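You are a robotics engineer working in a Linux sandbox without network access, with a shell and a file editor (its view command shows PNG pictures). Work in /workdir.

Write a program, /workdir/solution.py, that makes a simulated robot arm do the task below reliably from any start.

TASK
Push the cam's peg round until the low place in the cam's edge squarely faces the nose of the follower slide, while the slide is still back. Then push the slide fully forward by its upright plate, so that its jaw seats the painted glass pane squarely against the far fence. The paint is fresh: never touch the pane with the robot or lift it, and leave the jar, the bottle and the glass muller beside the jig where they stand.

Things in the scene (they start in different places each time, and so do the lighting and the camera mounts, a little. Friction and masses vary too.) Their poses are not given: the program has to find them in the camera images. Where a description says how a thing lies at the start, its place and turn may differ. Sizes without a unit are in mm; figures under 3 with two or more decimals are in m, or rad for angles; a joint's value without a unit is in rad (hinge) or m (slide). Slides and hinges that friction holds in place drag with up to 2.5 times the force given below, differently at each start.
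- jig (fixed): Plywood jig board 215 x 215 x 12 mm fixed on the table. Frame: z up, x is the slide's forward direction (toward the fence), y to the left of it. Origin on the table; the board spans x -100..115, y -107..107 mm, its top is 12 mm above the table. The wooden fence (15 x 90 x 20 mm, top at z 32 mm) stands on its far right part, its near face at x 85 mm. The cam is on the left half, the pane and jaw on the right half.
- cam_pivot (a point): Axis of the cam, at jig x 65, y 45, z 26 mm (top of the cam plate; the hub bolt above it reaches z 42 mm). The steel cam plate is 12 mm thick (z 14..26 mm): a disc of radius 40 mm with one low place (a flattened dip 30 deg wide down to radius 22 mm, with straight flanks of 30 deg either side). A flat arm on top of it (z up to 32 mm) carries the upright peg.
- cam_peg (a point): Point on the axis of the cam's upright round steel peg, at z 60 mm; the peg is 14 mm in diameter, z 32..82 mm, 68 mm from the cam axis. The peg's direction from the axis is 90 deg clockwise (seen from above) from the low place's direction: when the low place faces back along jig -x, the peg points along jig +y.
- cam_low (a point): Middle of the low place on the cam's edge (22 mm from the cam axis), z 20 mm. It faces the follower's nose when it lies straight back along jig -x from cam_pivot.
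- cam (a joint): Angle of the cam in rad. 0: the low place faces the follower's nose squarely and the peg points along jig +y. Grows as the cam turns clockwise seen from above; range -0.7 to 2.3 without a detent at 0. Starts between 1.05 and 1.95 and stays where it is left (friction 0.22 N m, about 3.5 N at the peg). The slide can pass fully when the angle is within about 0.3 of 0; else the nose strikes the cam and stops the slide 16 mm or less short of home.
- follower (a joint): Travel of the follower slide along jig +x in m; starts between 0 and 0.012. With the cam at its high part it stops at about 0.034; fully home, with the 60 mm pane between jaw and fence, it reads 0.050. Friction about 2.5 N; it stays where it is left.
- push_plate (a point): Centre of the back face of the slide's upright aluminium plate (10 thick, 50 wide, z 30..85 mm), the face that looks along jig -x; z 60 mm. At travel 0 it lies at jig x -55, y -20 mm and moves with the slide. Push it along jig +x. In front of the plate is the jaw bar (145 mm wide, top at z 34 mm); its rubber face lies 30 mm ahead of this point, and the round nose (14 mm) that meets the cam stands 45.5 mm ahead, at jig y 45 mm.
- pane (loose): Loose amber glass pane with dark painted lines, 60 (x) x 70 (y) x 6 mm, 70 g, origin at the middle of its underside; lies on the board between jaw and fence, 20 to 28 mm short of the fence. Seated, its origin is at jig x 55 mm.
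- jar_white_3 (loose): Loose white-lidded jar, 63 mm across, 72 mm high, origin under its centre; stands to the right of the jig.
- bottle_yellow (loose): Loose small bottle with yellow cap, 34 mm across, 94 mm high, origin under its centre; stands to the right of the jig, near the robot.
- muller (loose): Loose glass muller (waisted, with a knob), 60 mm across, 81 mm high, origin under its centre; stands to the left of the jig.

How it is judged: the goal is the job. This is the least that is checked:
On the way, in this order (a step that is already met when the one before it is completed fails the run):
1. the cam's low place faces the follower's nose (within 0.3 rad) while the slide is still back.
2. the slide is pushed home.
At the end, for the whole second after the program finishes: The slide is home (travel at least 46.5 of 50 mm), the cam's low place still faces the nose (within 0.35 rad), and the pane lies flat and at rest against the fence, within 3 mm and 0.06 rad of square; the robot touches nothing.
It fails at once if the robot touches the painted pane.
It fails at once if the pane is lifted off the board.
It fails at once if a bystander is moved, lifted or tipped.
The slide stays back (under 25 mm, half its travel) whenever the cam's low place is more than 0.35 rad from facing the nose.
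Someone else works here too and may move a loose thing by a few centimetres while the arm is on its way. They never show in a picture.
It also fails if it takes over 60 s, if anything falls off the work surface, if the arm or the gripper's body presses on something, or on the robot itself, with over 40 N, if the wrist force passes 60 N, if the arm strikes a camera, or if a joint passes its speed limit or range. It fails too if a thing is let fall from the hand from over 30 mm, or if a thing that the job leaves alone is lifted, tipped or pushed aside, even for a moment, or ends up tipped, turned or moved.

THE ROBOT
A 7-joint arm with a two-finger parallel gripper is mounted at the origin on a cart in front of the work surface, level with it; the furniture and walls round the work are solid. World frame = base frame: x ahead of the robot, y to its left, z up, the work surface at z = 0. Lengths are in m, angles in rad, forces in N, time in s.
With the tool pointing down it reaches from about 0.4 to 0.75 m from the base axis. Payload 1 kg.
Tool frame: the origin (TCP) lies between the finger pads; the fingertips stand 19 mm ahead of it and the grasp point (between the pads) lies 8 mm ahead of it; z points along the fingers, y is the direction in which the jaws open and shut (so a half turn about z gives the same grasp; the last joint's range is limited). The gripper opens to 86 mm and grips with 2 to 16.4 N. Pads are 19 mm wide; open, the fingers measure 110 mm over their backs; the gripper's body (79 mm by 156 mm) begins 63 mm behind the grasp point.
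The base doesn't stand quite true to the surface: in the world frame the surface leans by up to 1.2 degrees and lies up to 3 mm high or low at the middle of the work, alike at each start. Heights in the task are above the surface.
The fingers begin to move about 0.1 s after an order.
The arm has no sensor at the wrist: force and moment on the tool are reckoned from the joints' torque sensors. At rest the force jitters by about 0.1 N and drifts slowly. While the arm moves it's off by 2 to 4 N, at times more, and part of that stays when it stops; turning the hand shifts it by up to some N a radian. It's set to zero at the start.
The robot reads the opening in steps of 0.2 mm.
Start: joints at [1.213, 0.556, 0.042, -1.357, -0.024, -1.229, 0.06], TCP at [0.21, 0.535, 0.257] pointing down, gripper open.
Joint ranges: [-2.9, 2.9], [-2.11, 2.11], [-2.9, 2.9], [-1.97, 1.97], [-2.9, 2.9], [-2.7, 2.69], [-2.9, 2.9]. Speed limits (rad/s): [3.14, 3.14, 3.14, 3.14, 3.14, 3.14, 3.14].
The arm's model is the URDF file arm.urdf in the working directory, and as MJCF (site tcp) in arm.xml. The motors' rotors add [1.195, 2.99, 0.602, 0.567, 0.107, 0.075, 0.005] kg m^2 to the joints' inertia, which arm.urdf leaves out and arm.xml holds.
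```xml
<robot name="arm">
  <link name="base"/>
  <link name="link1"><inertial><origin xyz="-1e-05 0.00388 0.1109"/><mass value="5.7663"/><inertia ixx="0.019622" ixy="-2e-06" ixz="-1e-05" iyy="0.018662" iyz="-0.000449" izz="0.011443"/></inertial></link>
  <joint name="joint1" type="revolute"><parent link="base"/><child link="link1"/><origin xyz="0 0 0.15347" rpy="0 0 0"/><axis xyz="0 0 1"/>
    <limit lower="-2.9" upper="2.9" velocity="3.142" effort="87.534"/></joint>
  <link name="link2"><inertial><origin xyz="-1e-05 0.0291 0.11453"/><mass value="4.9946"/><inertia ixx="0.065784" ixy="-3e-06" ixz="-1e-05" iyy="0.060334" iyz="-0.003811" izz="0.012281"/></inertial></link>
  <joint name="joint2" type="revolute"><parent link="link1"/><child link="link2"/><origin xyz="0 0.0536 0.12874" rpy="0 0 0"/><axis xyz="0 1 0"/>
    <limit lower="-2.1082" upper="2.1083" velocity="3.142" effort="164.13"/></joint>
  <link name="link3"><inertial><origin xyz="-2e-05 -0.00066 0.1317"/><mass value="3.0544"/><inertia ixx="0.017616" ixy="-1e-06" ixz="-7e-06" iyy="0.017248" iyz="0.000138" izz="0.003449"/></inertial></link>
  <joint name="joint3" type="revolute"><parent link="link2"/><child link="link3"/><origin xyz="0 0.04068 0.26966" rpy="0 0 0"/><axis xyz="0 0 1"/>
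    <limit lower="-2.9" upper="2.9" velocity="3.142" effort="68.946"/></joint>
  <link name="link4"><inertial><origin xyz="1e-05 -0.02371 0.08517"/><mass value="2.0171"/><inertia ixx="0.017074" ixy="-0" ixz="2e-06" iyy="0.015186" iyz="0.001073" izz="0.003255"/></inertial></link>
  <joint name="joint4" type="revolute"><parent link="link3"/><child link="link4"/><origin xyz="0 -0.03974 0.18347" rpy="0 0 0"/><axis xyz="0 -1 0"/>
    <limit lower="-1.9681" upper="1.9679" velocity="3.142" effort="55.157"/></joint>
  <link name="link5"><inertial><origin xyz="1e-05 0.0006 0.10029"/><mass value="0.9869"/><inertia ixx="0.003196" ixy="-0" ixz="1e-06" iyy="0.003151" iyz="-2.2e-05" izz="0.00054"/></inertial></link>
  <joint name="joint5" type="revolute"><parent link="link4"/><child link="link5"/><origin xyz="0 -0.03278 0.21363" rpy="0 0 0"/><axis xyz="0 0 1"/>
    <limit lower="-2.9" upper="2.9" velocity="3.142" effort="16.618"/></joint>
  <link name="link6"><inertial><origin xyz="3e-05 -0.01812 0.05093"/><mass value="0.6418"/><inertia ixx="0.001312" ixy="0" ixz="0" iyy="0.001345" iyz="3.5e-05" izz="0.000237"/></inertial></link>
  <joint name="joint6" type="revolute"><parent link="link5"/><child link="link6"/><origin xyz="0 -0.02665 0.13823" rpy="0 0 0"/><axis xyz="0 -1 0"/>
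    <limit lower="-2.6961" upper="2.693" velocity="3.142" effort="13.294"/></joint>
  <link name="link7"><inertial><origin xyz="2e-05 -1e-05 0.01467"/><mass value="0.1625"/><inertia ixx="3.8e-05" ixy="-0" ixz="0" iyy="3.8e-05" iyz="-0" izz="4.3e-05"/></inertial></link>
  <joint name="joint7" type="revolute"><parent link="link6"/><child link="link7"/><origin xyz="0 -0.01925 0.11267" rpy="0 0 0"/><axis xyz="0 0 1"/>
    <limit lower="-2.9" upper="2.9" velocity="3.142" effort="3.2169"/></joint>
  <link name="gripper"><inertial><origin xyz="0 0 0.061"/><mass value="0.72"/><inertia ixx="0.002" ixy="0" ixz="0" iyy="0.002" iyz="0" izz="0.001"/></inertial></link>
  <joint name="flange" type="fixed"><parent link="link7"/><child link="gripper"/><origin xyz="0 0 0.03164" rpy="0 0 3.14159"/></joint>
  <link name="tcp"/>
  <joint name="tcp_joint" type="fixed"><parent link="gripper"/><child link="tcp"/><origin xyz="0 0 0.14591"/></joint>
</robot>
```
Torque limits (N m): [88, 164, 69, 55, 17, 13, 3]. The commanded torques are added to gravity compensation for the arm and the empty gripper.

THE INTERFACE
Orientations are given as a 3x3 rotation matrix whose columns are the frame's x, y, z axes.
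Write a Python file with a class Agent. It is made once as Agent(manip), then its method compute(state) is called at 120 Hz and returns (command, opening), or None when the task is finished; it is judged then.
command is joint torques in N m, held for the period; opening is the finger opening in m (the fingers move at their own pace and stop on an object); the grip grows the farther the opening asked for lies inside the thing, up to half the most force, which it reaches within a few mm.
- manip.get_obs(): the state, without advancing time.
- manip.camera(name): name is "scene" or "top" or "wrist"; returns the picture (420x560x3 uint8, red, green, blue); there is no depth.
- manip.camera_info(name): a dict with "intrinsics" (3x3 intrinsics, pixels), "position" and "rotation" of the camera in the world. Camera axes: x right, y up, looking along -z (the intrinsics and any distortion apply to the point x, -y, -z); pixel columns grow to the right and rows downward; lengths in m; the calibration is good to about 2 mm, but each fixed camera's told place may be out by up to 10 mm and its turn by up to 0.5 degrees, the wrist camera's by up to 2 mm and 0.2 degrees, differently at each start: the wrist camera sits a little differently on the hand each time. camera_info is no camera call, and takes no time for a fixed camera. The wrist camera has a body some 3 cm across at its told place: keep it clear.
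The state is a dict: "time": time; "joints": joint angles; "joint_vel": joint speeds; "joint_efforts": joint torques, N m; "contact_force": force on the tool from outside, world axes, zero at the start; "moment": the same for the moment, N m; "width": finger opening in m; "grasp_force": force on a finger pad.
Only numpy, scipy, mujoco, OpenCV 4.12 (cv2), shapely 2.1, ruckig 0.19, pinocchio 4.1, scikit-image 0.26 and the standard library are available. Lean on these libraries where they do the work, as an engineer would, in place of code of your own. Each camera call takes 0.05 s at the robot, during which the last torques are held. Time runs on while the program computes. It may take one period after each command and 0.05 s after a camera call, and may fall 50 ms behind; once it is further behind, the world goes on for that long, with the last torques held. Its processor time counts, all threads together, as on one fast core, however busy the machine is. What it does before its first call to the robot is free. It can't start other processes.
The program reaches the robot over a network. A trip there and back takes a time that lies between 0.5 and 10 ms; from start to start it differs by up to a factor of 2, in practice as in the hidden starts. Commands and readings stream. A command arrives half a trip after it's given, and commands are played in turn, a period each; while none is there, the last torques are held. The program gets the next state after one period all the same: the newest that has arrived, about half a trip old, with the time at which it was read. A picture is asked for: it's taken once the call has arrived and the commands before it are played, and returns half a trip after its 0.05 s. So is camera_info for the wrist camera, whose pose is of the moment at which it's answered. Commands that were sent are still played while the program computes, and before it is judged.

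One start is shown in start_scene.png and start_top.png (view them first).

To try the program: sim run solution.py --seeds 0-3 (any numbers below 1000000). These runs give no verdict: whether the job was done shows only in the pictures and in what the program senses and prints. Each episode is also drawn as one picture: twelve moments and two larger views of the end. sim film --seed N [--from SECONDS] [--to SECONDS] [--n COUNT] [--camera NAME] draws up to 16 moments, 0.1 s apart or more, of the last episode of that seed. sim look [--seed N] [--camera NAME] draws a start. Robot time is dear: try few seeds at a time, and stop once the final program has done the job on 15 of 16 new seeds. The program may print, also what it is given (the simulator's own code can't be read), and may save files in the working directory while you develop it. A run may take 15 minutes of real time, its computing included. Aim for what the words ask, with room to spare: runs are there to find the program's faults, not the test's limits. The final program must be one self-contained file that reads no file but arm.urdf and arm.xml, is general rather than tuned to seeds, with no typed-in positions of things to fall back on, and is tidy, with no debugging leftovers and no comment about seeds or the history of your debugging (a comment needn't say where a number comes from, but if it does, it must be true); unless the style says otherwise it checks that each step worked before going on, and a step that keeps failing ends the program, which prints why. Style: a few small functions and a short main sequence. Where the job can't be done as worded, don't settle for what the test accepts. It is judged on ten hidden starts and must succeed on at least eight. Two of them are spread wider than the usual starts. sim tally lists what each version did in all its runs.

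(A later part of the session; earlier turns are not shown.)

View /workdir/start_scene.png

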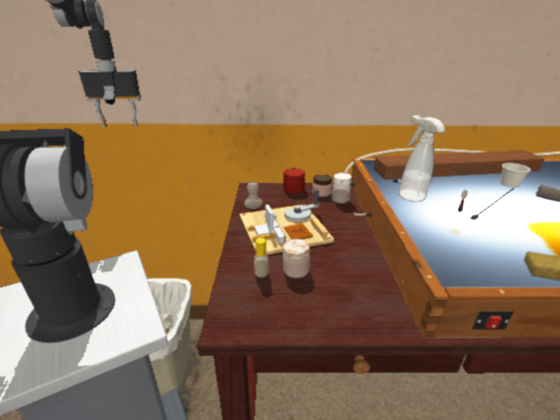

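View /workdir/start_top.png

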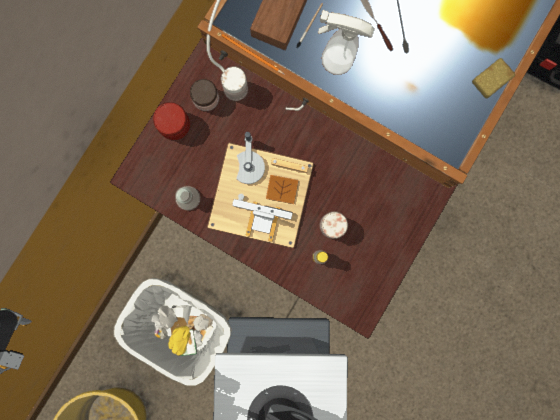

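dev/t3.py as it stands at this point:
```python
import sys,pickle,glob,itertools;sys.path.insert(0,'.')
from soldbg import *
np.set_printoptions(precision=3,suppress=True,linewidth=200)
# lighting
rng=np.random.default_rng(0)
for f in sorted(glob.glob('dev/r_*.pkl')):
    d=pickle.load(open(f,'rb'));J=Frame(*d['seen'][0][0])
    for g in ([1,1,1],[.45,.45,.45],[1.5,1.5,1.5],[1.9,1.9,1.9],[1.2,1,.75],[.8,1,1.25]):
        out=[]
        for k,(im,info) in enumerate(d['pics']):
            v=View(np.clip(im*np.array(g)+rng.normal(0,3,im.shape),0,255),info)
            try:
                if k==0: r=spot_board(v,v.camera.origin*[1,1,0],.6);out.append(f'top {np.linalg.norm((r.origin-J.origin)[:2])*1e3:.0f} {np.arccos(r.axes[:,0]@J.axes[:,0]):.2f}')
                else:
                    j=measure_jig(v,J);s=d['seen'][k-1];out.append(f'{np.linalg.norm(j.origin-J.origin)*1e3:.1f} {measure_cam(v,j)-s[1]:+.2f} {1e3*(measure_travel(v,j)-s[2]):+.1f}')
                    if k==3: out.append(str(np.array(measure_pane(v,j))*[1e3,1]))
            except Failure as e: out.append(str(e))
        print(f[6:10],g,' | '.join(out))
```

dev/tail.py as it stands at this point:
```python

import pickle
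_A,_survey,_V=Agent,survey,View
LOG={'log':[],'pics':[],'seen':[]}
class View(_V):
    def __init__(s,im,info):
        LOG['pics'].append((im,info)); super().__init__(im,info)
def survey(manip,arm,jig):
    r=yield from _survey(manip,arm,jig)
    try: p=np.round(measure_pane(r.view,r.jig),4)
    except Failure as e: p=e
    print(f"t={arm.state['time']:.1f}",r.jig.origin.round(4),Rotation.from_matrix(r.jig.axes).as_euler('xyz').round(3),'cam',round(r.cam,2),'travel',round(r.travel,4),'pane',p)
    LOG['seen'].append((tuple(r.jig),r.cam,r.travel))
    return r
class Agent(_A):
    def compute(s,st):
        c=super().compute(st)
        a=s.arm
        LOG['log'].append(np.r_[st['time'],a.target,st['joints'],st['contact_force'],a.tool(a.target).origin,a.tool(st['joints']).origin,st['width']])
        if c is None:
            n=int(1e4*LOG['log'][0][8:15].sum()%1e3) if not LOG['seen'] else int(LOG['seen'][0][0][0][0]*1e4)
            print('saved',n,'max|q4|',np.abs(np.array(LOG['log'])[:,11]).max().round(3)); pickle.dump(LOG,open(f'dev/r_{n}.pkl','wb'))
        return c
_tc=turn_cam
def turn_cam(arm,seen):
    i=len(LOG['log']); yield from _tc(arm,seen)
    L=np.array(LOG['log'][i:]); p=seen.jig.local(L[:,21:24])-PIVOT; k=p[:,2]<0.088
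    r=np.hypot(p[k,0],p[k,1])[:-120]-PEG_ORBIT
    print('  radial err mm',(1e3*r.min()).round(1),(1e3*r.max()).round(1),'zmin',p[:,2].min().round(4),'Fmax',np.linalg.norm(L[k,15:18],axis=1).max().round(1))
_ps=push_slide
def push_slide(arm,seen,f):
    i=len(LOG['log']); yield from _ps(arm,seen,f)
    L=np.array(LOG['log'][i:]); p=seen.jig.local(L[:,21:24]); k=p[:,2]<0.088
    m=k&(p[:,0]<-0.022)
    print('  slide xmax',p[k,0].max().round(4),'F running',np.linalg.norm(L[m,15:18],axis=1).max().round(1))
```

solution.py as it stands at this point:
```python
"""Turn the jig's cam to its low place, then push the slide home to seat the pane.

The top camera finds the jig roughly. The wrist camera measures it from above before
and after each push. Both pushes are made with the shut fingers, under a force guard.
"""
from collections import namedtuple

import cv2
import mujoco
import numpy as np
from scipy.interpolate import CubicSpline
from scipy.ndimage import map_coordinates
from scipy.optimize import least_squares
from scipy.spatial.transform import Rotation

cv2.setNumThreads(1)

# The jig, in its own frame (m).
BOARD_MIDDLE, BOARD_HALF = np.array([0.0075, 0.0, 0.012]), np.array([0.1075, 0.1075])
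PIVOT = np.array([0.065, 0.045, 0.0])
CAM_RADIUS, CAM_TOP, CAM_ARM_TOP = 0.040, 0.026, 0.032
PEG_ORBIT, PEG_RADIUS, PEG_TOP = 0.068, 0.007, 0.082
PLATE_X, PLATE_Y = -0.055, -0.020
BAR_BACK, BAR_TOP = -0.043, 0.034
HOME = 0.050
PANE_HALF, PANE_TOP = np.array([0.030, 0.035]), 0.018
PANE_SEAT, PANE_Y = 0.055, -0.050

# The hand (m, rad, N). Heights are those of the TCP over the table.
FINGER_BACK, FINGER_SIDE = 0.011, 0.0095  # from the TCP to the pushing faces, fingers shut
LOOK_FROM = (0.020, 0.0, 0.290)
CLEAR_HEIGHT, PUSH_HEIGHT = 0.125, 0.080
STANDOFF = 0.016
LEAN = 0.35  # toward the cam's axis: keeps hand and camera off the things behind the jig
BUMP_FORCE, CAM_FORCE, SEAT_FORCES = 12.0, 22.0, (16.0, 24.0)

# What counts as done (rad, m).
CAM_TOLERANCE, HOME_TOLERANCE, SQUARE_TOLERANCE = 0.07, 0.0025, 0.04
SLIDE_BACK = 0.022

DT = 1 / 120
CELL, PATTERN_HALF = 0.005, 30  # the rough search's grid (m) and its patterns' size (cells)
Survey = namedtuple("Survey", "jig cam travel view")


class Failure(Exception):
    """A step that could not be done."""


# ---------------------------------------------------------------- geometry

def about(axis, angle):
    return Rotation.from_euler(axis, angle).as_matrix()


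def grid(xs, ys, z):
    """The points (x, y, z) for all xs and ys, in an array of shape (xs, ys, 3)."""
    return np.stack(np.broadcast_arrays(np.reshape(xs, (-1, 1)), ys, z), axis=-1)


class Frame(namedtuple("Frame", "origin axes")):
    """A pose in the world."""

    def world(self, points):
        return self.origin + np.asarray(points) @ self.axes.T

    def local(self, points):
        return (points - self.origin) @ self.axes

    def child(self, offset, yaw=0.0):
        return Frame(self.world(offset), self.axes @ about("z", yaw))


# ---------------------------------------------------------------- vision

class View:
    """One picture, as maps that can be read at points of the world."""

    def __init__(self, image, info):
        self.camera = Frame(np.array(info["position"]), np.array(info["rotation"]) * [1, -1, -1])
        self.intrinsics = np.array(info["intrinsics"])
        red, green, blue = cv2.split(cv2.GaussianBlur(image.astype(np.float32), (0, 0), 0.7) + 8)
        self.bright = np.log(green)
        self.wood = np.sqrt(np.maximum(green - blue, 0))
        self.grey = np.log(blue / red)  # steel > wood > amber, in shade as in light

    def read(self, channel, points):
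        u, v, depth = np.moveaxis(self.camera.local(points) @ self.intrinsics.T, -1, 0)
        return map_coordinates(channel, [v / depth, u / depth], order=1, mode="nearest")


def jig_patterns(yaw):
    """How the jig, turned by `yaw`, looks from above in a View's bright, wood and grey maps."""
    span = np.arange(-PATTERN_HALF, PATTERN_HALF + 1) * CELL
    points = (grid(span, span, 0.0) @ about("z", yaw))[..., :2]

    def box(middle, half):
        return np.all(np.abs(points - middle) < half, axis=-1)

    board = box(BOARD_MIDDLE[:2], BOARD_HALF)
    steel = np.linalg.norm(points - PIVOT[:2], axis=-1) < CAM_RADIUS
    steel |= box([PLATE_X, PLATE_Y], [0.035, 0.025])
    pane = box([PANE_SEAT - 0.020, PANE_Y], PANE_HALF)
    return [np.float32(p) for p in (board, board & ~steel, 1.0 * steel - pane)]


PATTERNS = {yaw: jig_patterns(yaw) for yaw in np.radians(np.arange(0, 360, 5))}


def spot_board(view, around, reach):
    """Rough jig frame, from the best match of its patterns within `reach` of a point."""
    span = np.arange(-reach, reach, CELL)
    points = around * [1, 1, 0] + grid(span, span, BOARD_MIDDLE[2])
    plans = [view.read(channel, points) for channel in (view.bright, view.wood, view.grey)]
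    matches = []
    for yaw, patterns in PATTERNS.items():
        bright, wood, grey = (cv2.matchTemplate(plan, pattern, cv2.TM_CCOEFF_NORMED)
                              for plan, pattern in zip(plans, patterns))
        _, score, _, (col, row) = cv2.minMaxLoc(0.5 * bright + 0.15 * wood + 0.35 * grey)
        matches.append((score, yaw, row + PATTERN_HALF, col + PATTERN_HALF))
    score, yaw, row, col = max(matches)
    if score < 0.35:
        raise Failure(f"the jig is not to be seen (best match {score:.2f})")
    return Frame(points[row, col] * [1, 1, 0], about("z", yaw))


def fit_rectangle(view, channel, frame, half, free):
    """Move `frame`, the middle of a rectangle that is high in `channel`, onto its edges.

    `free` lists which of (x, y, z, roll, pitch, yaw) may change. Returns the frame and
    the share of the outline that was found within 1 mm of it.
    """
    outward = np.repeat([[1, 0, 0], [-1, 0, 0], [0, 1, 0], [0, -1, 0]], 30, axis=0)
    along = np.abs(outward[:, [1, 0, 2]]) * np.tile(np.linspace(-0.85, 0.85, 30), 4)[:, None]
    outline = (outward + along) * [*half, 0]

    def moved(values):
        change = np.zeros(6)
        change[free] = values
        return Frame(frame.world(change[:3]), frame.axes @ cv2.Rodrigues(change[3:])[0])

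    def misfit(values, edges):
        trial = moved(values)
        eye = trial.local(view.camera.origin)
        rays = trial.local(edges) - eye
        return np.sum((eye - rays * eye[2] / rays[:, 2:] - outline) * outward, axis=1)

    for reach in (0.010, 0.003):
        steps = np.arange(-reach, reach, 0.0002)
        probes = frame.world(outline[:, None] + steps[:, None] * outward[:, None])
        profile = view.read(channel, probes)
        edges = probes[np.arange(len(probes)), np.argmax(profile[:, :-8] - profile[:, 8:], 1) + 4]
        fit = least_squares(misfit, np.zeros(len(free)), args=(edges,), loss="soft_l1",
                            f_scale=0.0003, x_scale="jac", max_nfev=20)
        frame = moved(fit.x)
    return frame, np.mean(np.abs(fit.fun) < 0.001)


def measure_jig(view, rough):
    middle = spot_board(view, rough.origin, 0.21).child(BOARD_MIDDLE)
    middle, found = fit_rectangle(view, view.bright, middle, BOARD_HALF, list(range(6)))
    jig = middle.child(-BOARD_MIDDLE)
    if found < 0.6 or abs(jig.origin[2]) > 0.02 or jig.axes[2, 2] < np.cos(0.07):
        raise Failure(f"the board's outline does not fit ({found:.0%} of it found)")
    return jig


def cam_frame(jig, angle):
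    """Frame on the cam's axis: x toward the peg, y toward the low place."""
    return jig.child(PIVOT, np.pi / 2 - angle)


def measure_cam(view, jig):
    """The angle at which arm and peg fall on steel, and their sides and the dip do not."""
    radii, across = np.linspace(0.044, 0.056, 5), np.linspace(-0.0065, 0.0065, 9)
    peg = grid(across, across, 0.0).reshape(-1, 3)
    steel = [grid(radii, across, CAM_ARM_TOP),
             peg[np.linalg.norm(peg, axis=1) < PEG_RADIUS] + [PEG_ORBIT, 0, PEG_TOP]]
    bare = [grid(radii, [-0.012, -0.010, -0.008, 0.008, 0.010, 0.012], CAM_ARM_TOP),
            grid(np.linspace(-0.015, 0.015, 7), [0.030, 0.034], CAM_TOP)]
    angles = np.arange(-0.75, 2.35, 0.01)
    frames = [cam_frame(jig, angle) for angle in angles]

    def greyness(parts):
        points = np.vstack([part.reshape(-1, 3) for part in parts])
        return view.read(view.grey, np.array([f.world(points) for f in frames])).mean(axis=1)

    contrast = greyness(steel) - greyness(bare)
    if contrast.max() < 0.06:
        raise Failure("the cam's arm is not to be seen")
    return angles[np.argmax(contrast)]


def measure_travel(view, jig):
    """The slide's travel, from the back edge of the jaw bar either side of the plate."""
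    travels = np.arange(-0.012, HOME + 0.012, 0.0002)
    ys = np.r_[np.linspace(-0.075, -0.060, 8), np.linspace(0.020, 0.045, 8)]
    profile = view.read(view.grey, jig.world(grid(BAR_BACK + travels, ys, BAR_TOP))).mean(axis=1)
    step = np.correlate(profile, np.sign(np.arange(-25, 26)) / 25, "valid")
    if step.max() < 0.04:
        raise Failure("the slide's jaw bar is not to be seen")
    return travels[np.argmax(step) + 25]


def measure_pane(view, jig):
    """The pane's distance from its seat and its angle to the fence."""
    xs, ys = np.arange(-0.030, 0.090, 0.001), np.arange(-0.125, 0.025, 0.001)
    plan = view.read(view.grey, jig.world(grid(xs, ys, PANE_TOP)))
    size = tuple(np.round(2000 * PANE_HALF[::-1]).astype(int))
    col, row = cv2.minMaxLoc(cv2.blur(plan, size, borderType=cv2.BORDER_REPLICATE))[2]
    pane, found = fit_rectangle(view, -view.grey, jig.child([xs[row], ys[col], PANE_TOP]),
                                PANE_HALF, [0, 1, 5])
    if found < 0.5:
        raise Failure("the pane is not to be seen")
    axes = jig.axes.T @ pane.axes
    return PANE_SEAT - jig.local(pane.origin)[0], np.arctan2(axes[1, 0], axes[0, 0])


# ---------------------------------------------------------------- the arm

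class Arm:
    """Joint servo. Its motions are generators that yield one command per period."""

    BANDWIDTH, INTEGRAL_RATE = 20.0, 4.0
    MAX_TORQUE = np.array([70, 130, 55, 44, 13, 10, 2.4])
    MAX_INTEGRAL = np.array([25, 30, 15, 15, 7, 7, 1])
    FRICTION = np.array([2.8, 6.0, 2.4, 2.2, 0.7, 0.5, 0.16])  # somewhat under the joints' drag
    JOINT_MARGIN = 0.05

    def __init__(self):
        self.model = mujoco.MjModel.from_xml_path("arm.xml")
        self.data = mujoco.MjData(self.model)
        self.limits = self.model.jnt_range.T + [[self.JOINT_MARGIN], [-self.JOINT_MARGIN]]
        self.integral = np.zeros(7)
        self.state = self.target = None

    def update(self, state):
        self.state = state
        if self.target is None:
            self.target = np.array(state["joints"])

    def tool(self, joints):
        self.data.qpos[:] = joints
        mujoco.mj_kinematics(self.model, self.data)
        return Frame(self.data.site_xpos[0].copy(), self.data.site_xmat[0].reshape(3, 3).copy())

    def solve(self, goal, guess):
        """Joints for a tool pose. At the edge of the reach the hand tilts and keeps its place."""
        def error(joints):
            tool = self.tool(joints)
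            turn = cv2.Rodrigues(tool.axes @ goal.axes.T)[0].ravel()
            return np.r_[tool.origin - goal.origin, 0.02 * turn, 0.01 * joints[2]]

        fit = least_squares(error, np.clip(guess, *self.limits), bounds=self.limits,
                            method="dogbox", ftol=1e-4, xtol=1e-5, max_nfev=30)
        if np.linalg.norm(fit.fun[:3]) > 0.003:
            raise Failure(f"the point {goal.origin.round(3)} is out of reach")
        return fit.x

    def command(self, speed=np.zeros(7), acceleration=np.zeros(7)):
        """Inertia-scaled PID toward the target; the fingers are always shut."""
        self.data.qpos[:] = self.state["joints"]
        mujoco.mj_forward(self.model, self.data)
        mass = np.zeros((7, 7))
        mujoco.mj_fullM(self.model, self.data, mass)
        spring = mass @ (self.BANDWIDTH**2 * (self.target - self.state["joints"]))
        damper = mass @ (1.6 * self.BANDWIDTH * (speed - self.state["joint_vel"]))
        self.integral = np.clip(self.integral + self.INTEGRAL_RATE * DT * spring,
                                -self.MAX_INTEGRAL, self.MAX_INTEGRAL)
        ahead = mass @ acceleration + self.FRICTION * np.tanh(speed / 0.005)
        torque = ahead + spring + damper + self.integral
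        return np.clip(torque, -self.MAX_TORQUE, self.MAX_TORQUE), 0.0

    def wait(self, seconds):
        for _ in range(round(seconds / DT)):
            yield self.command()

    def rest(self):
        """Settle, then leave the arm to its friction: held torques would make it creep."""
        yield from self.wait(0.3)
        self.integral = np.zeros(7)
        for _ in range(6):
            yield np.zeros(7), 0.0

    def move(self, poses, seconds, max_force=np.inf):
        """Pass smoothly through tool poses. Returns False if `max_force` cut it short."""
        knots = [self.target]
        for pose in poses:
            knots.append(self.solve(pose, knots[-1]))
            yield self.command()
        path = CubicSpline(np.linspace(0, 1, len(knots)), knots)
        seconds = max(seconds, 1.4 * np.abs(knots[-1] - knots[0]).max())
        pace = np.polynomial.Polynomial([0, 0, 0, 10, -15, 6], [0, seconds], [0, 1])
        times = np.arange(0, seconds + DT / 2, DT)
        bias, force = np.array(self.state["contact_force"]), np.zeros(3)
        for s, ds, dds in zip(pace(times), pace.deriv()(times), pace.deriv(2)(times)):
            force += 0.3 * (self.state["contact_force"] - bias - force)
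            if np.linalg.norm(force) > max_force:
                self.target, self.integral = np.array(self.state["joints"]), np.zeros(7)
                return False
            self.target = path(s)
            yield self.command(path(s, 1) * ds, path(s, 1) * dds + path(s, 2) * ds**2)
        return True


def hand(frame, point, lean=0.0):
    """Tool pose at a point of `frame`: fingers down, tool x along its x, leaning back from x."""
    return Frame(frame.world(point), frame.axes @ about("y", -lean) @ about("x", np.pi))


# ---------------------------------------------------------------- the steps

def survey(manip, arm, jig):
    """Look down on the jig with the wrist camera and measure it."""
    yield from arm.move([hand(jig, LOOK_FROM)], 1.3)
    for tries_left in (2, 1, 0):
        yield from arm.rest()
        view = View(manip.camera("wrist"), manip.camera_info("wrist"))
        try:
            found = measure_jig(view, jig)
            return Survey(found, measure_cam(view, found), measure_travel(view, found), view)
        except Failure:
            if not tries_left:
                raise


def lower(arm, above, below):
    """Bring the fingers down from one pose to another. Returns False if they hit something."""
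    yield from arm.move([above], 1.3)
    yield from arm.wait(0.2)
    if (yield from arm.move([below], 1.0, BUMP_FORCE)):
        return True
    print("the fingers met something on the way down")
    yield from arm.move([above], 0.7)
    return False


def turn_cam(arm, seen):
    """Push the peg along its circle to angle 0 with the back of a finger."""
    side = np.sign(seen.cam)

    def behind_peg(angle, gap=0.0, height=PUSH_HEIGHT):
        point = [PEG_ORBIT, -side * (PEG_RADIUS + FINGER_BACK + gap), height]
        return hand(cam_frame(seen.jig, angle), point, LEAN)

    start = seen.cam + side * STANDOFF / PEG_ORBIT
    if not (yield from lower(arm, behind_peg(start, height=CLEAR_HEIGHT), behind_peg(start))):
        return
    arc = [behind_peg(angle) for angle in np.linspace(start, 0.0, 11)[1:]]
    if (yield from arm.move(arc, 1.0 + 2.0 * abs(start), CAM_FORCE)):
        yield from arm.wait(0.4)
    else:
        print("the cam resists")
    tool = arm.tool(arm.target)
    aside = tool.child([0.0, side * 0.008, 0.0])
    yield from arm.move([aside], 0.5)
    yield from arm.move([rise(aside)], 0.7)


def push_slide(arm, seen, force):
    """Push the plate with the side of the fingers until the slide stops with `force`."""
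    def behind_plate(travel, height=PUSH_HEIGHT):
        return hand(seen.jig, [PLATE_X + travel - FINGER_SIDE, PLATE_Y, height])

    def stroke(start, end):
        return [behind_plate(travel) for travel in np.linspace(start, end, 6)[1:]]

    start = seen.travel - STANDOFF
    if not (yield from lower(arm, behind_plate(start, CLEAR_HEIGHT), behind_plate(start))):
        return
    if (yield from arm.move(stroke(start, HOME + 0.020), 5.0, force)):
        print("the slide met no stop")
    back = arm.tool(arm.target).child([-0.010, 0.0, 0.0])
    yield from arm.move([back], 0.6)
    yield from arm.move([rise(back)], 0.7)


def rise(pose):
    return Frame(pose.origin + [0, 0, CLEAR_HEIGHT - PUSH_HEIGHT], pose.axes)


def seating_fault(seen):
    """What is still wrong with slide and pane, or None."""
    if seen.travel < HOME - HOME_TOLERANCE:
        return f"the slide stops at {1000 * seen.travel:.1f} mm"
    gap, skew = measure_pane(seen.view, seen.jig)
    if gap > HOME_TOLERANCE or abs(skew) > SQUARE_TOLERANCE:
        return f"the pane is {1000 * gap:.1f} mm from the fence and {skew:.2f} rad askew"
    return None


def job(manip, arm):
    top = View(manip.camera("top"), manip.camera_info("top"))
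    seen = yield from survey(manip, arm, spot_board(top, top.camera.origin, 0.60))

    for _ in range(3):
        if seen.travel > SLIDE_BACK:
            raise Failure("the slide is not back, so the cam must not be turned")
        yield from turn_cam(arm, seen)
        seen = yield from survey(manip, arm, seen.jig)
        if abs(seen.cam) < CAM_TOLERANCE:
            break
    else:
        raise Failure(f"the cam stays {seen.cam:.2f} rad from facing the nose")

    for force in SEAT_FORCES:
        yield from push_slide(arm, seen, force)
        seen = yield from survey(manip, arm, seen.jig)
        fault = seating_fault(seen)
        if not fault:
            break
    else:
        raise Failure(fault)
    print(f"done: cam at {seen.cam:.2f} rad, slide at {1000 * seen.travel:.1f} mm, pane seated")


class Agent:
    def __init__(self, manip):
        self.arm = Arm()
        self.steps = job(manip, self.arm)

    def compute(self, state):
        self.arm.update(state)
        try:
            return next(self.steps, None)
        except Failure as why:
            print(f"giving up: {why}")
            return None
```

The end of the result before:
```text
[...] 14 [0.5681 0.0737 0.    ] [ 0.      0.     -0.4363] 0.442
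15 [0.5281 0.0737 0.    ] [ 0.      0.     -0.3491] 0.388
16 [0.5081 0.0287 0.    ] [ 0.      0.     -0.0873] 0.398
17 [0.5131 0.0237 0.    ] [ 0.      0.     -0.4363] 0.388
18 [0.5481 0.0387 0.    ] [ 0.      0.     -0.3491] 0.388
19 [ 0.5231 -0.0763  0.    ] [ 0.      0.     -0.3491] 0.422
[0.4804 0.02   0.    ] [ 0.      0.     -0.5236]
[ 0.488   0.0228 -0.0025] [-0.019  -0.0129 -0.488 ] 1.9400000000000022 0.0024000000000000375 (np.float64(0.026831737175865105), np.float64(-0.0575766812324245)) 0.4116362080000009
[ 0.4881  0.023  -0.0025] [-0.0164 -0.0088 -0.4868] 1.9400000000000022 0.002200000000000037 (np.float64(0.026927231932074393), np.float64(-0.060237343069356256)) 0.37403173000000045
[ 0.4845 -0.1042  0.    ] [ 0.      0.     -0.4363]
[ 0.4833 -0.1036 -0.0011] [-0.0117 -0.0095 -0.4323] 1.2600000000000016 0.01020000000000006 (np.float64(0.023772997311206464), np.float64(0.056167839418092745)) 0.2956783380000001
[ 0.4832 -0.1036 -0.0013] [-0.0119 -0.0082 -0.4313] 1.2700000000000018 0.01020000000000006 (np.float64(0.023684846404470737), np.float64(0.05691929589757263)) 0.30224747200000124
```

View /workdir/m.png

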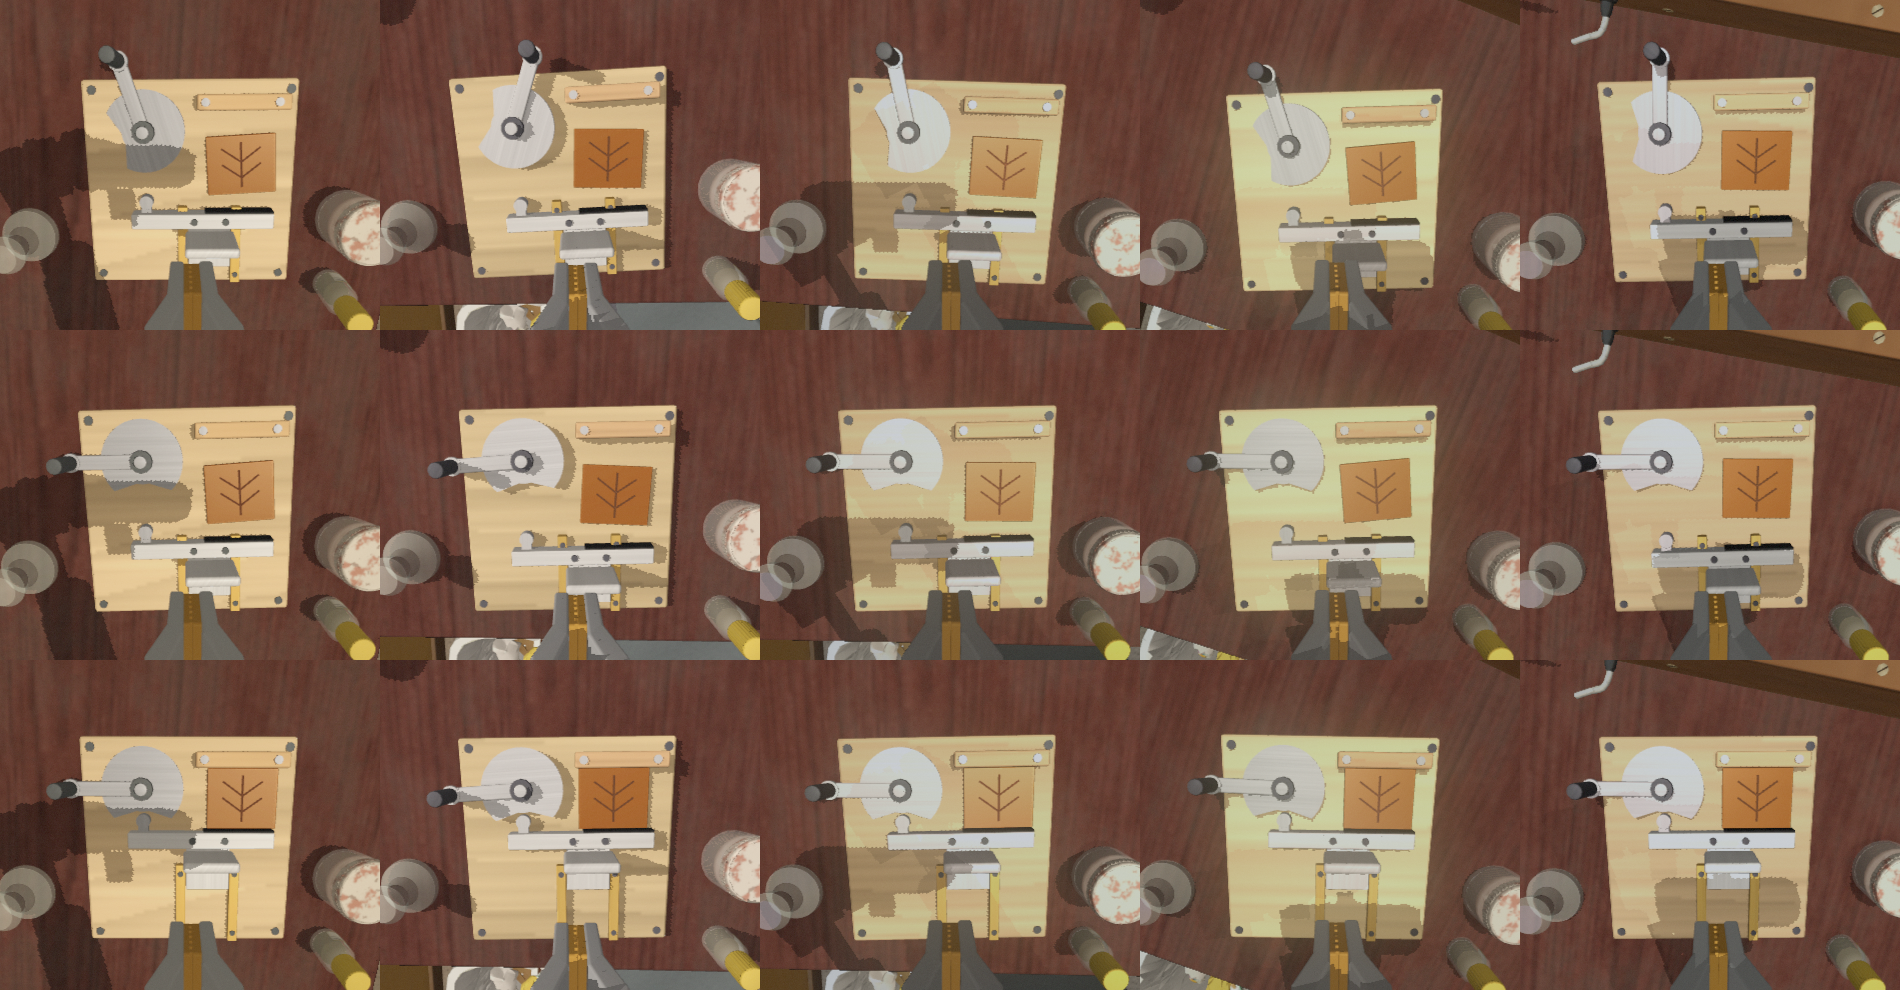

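```bash
cd /workdir; cat > dev/t4.py <<'E'
import sys,pickle,glob;sys.path.insert(0,'.')
from solution import *
np.set_printoptions(precision=4,suppress=True,linewidth=200)
rng=np.random.default_rng(0)
for f in sorted(glob.glob('dev/r_*.pkl')):
    d=pickle.load(open(f,'rb'));J=Frame(*d['seen'][0][0])
    for im,info in d['pics'][1:]:
        v=View(im,info);r=spot_board(v,J.origin,.21);F=[];E=[]
        for i in range(12):
            m=Frame(J.origin*[1,1,0],about('z',np.arctan2(J.axes[1,0],J.axes[0,0]))).child(BOARD_MIDDLE+[*rng.uniform(-.007,.007,2),0],rng.uniform(-.07,.07))
            m,fo=fit_rectangle(v,v.bright,m,BOARD_HALF,list(range(6)));F.append(fo);E.append(np.linalg.norm(m.child(-BOARD_MIDDLE).origin-J.origin))
        print(f,'rough',J.local(r.origin),np.arcsin(r.axes[:,0]@J.axes[:,1]).round(3),'found',min(F).round(2),max(F).round(2),'err',max(E).round(4))
E
python3 dev/t4.py
python3 - <<'E'
s=open('solution.py').read()
s=s.replace("for reach in (0.010, 0.003):","for reach in (0.015, 0.008, 0.003):")
s=s.replace('''loss="soft_l1",
                            f_scale=0.0003, x_scale="jac", max_nfev=20)''','''loss="cauchy",
                            f_scale=reach / 5, x_scale=0.01, max_nfev=40)''')
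s=s.replace("start = seen.travel - STANDOFF","start = -STANDOFF")
open('solution.py','w').write(s)
E
echo; python3 dev/t4.py
```

```text
dev/r_4833.pkl rough [ 0.    -0.     0.001] -0.004 found 0.9 0.91 err 0.0002
dev/r_4833.pkl rough [ 0.    -0.     0.001] -0.004 found 0.92 0.92 err 0.0001
dev/r_4833.pkl rough [ 0.    -0.     0.001] -0.004 found 0.92 0.92 err 0.0002
dev/r_4880.pkl rough [ 0.     -0.      0.0024] -0.036 found 0.92 0.94 err 0.0009
dev/r_4880.pkl rough [ 0.     -0.      0.0024] -0.036 found 0.92 0.94 err 0.0003
dev/r_4880.pkl rough [0.0044 0.0023 0.0024] 0.051 found 0.92 0.92 err 0.0003
dev/r_4929.pkl rough [ 0.     -0.      0.0011] -0.043 found 0.93 0.96 err 0.0001
dev/r_4929.pkl rough [ 0.     -0.      0.0011] -0.043 found 0.91 0.92 err 0.0003
dev/r_4929.pkl rough [0.0044 0.0023 0.0011] 0.044 found 0.92 0.94 err 0.0005
dev/r_5311.pkl rough [ 0.     -0.      0.0014] -0.024 found 0.89 0.95 err 0.0002
dev/r_5311.pkl rough [ 0.     -0.      0.0014] -0.024 found 0.91 0.92 err 0.0002
dev/r_5311.pkl rough [0.0099 0.0015 0.0013] 0.063 found 0.93 0.95 err 0.0001
dev/r_5658.pkl rough [-0.      0.     -0.0007] -0.018 found 0.9 0.92 err 0.0001
dev/r_5658.pkl rough [-0.      0.     -0.0007] -0.018 found 0.92 0.92 err 0.0003
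dev/r_5658.pkl rough [ 0.0063 -0.0031 -0.0008] 0.07 found 0.94 0.98 err 0.0002

dev/r_4833.pkl rough [ 0.    -0.     0.001] -0.004 found 0.91 0.91 err 0.0
dev/r_4833.pkl rough [ 0.    -0.     0.001] -0.004 found 0.92 0.92 err 0.0001
dev/r_4833.pkl rough [ 0.    -0.     0.001] -0.004 found 0.92 0.92 err 0.0002
dev/r_4880.pkl rough [ 0.     -0.      0.0024] -0.036 found 0.92 0.92 err 0.0001
dev/r_4880.pkl rough [ 0.     -0.      0.0024] -0.036 found 0.94 0.94 err 0.0002
dev/r_4880.pkl rough [0.0044 0.0023 0.0024] 0.051 found 0.92 0.92 err 0.0003
dev/r_4929.pkl rough [ 0.     -0.      0.0011] -0.043 found 0.94 0.95 err 0.0001
dev/r_4929.pkl rough [ 0.     -0.      0.0011] -0.043 found 0.92 0.92 err 0.0003
dev/r_4929.pkl rough [0.0044 0.0023 0.0011] 0.044 found 0.93 0.94 err 0.0005
dev/r_5311.pkl rough [ 0.     -0.      0.0014] -0.024 found 0.9 0.9 err 0.0001
dev/r_5311.pkl rough [ 0.     -0.      0.0014] -0.024 found 0.92 0.92 err 0.0002
dev/r_5311.pkl rough [0.0099 0.0015 0.0013] 0.063 found 0.92 0.93 err 0.0001
dev/r_5658.pkl rough [-0.      0.     -0.0007] -0.018 found 0.91 0.92 err 0.0001
dev/r_5658.pkl rough [-0.      0.     -0.0007] -0.018 found 0.92 0.92 err 0.0003
dev/r_5658.pkl rough [ 0.0063 -0.0031 -0.0008] 0.07 found 0.95 0.95 err 0.0001
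```

```bash
cd /workdir; python3 - <<'E'
s=open('solution.py').read()
s=s.replace('''def measure_jig(view, rough):
    middle = spot_board(view, rough.origin, 0.21).child(BOARD_MIDDLE)
    middle, found = fit_rectangle(view, view.bright, middle, BOARD_HALF, list(range(6)))
''','''def measure_jig(view, guess):
    """The jig frame, from the board's outline near a guess."""
    middle, found = fit_rectangle(view, view.bright, guess.child(BOARD_MIDDLE), BOARD_HALF,
                                  list(range(6)))
''')
s=s.replace('''def survey(manip, arm, jig):
    """Look down on the jig with the wrist camera and measure it."""''','''def survey(manip, arm, jig, rough=False):
    """Look down on the jig with the wrist camera and measure it. A `rough` one is sought anew."""''')
s=s.replace("found = measure_jig(view, jig)","found = measure_jig(view, spot_board(view, jig.origin, 0.21) if rough else jig)")
s=s.replace("spot_board(top, top.camera.origin, 0.60))","spot_board(top, top.camera.origin, 0.60), rough=True)")
a=s.index("def push_slide");b=s.index("def seating_fault")
s=s[:a]+'''def push_slide(arm, jig, force):
    """Push the plate with the side of the fingers until the slide stops with `force`."""
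    def behind_plate(travel, height=PUSH_HEIGHT):
        return hand(jig, [PLATE_X + travel - FINGER_SIDE, PLATE_Y, height])

    if not (yield from lower(arm, behind_plate(-STANDOFF, CLEAR_HEIGHT), behind_plate(-STANDOFF))):
        return
    stroke = [behind_plate(travel) for travel in np.linspace(-STANDOFF, HOME + 0.020, 7)[1:]]
    if (yield from arm.move(stroke, 5.5, force)):
        print("the slide met no stop")
    yield from withdraw(arm, [-0.010, 0.0, 0.0])


'''+s[b:]
s=s.replace('''    tool = arm.tool(arm.target)
    aside = tool.child([0.0, side * 0.008, 0.0])
    yield from arm.move([aside], 0.5)
    yield from arm.move([rise(aside)], 0.7)
''','''    yield from withdraw(arm, [0.0, side * 0.008, 0.0])
''')
s=s.replace('''def turn_cam(''','''def withdraw(arm, step):
    """Back off by `step` in the tool frame, then rise clear of the jig."""
    off = arm.tool(arm.target).child(step)
    yield from arm.move([off], 0.6)
    yield from arm.move([Frame(off.origin + [0, 0, CLEAR_HEIGHT - PUSH_HEIGHT], off.axes)], 0.7)


def turn_cam(''')
s=s.replace("push_slide(arm, seen, force)","push_slide(arm, seen.jig, force)")
open('solution.py','w').write(s)
t=open('dev/tail.py').read()
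t=t.replace("def survey(manip,arm,jig):","def survey(manip,arm,jig,rough=False):").replace("_survey(manip,arm,jig)","_survey(manip,arm,jig,rough)")
t=t.replace("def push_slide(arm,seen,f)","def push_slide(arm,jig,f)").replace("_ps(arm,seen,f)","_ps(arm,jig,f)").replace("p=seen.jig.local(L[:,21:24]); k","p=jig.local(L[:,21:24]); k")
open('dev/tail.py','w').write(t)
E
sed -i 's/from soldbg/from solution/; s/j=measure_jig(v,J)/j=measure_jig(v,spot_board(v,J.origin,.21) if k==1 else J)/; s/,\[1.9,1.9,1.9\]//' dev/t3.py; python3 dev/t3.py
cat solution.py dev/tail.py > dev/run.py; cat >> dev/run.py <<'E'
SEAT_FORCES=(4.5,24.)
FINGER_BACK=-0.001
_tc2=turn_cam
def turn_cam(arm,seen):
    global FINGER_BACK
    yield from _tc2(arm,seen); FINGER_BACK=0.011
E
sim run dev/run.py --seeds 4
```

```text
4833 [1, 1, 1] top 1 0.01 | 0.0 +0.00 +0.0 | 0.1 +0.00 -0.2 | 0.2 +0.00 -0.2 | [0.112 0.002]
4833 [0.45, 0.45, 0.45] top 1 0.01 | 0.1 +0.00 +0.2 | 0.1 +0.00 -0.2 | 0.3 +0.00 -0.2 | [ 0.098 -0.004]
4833 [1.5, 1.5, 1.5] top 1 0.01 | 0.3 +0.01 +0.2 | 0.2 -0.01 +0.0 | 0.1 +0.00 +0.2 | [-0.119  0.003]
4833 [1.2, 1, 0.75] top 1 0.01 | 0.0 +0.00 +0.4 | 0.1 +0.00 +0.0 | 0.2 +0.00 -0.2 | [0.067 0.002]
4833 [0.8, 1, 1.25] top 1 0.01 | 0.1 +0.00 +0.0 | 0.1 +0.00 -0.2 | 0.1 +0.00 -0.2 | [0.017 0.   ]
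4880 [1, 1, 1] top 8 0.04 | 0.0 +0.00 -2.2 | 0.3 +0.00 -2.2 | 0.2 +0.00 -2.0 | [0.354 0.002]
4880 [0.45, 0.45, 0.45] top 8 0.04 | 0.2 +0.00 -2.2 | 0.2 +0.00 -2.2 | 0.2 +0.00 -2.0 | [0.353 0.002]
4880 [1.5, 1.5, 1.5] top 8 0.04 | 0.1 +0.00 -2.4 | 0.3 +0.00 -2.4 | 0.4 +0.00 -1.4 | [0.3   0.001]
4880 [1.2, 1, 0.75] top 8 0.04 | 0.1 +0.00 -2.2 | 0.2 +0.00 -2.2 | 0.2 +0.00 -2.0 | [0.35  0.003]
4880 [0.8, 1, 1.25] top 8 0.04 | 0.0 +0.00 -2.2 | 0.2 +0.00 -2.2 | 0.2 +0.00 -2.0 | [0.371 0.003]
4929 [1, 1, 1] top 1 0.04 | 0.0 +0.00 -0.2 | 0.3 +0.01 +0.0 | 0.5 +0.00 -0.2 | [ 0.056 -0.002]
4929 [0.45, 0.45, 0.45] top 1 0.04 | 0.2 +0.00 -0.4 | 0.3 +0.00 +0.0 | 0.5 +0.00 -0.4 | [-0.15  -0.008]
4929 [1.5, 1.5, 1.5] top 1 0.04 | 0.2 +0.00 +0.0 | 0.4 +0.01 +0.0 | 0.5 +0.00 -0.2 | [-34.838   0.006]
4929 [1.2, 1, 0.75] top 1 0.04 | 0.0 +0.00 -0.2 | 0.3 +0.00 +0.0 | 0.5 +0.00 -0.2 | [-0.066 -0.002]
4929 [0.8, 1, 1.25] top 1 0.04 | 0.1 +0.00 -0.2 | 0.3 +0.00 +0.0 | 0.5 +0.00 -0.2 | [-0.49   0.005]
5311 [1, 1, 1] top 11 0.03 | 0.1 +0.00 +0.2 | 0.2 +0.00 -0.2 | 0.1 -0.01 -0.2 | [-0.004  0.001]
5311 [0.45, 0.45, 0.45] top 11 0.03 | 0.1 +0.00 +0.0 | 0.2 +0.00 -0.2 | 0.1 +0.00 +0.0 | [-0.1  0. ]
5311 [1.5, 1.5, 1.5] top 11 0.03 | 0.5 +0.00 +0.0 | 0.5 +0.00 -16.4 | 0.4 +0.00 -57.2 | [-0.154 -0.001]
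5311 [1.2, 1, 0.75] top 11 0.03 | 0.1 +0.00 +0.2 | 0.2 +0.00 -0.2 | 0.0 +0.00 -0.2 | [-0.071  0.001]
5311 [0.8, 1, 1.25] top 11 0.03 | 0.1 +0.00 +0.2 | 0.2 +0.00 -0.2 | 0.1 -0.01 +0.0 | [-0.078  0.001]
5658 [1, 1, 1] top 4 0.02 | 0.1 +0.00 +0.0 | 0.2 +0.00 +0.0 | 0.1 +0.00 -0.2 | [0.268 0.001]
5658 [0.45, 0.45, 0.45] top 4 0.02 | 0.3 +0.00 -0.2 | 0.3 +0.00 +0.0 | 0.1 +0.00 -0.2 | [0.204 0.002]
5658 [1.5, 1.5, 1.5] top 4 0.02 | 0.1 +0.00 +0.0 | 0.3 +0.00 +0.0 | 0.1 +0.00 +0.0 | [0.502 0.003]
5658 [1.2, 1, 0.75] top 4 0.02 | 0.1 +0.00 +0.0 | 0.2 +0.00 +0.0 | 0.1 +0.00 -0.2 | [ 0.249 -0.   ]
5658 [0.8, 1, 1.25] top 4 0.02 | 0.1 +0.00 +0.0 | 0.2 +0.00 +0.0 | 0.2 +0.00 -0.2 | [ 0.313 -0.001]
seed 4: ran (44.58 s, 0.17 s of it while the program computed)
  peaks (forces smoothed over 0.04 s; joint_speed as a share of its limit): {'wrist_N': 23.44, 'joint_speed': 0.44}
  printed:
    t=2.2 [ 0.5656  0.0015 -0.0032] [-0.008 -0.01  -0.462] cam 1.69 travel 0.011 pane [ 0.0232 -0.0516]
      radial err mm -0.4 4.6 zmin 0.0778 Fmax 11.4
    t=14.4 [ 0.5656  0.0016 -0.0032] [-0.008 -0.011 -0.462] cam -0.18 travel 0.0114 pane [ 0.0231 -0.052 ]
      radial err mm 1.9 3.9 zmin 0.078 Fmax 6.7
    t=25.4 [ 0.5656  0.0016 -0.0032] [-0.009 -0.008 -0.462] cam -0.07 travel 0.0112 pane [ 0.0231 -0.0509]
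      slide xmax -0.0517 F running 8.9
    t=33.4 [ 0.5656  0.0017 -0.0032] [-0.011 -0.009 -0.462] cam -0.07 travel 0.0112 pane [ 0.0231 -0.0525]
      slide xmax -0.0128 F running 12.0
    t=43.2 [ 0.5655  0.0016 -0.003 ] [-0.009 -0.008 -0.462] cam -0.07 travel 0.0502 pane [0.0001 0.0002]
    done: cam at -0.07 rad, slide at 50.2 mm, pane seated
    saved 5655 max|q4| 1.854
seed 4 drawn, picture: /workdir/pics/film_12_4.png
1 run
```

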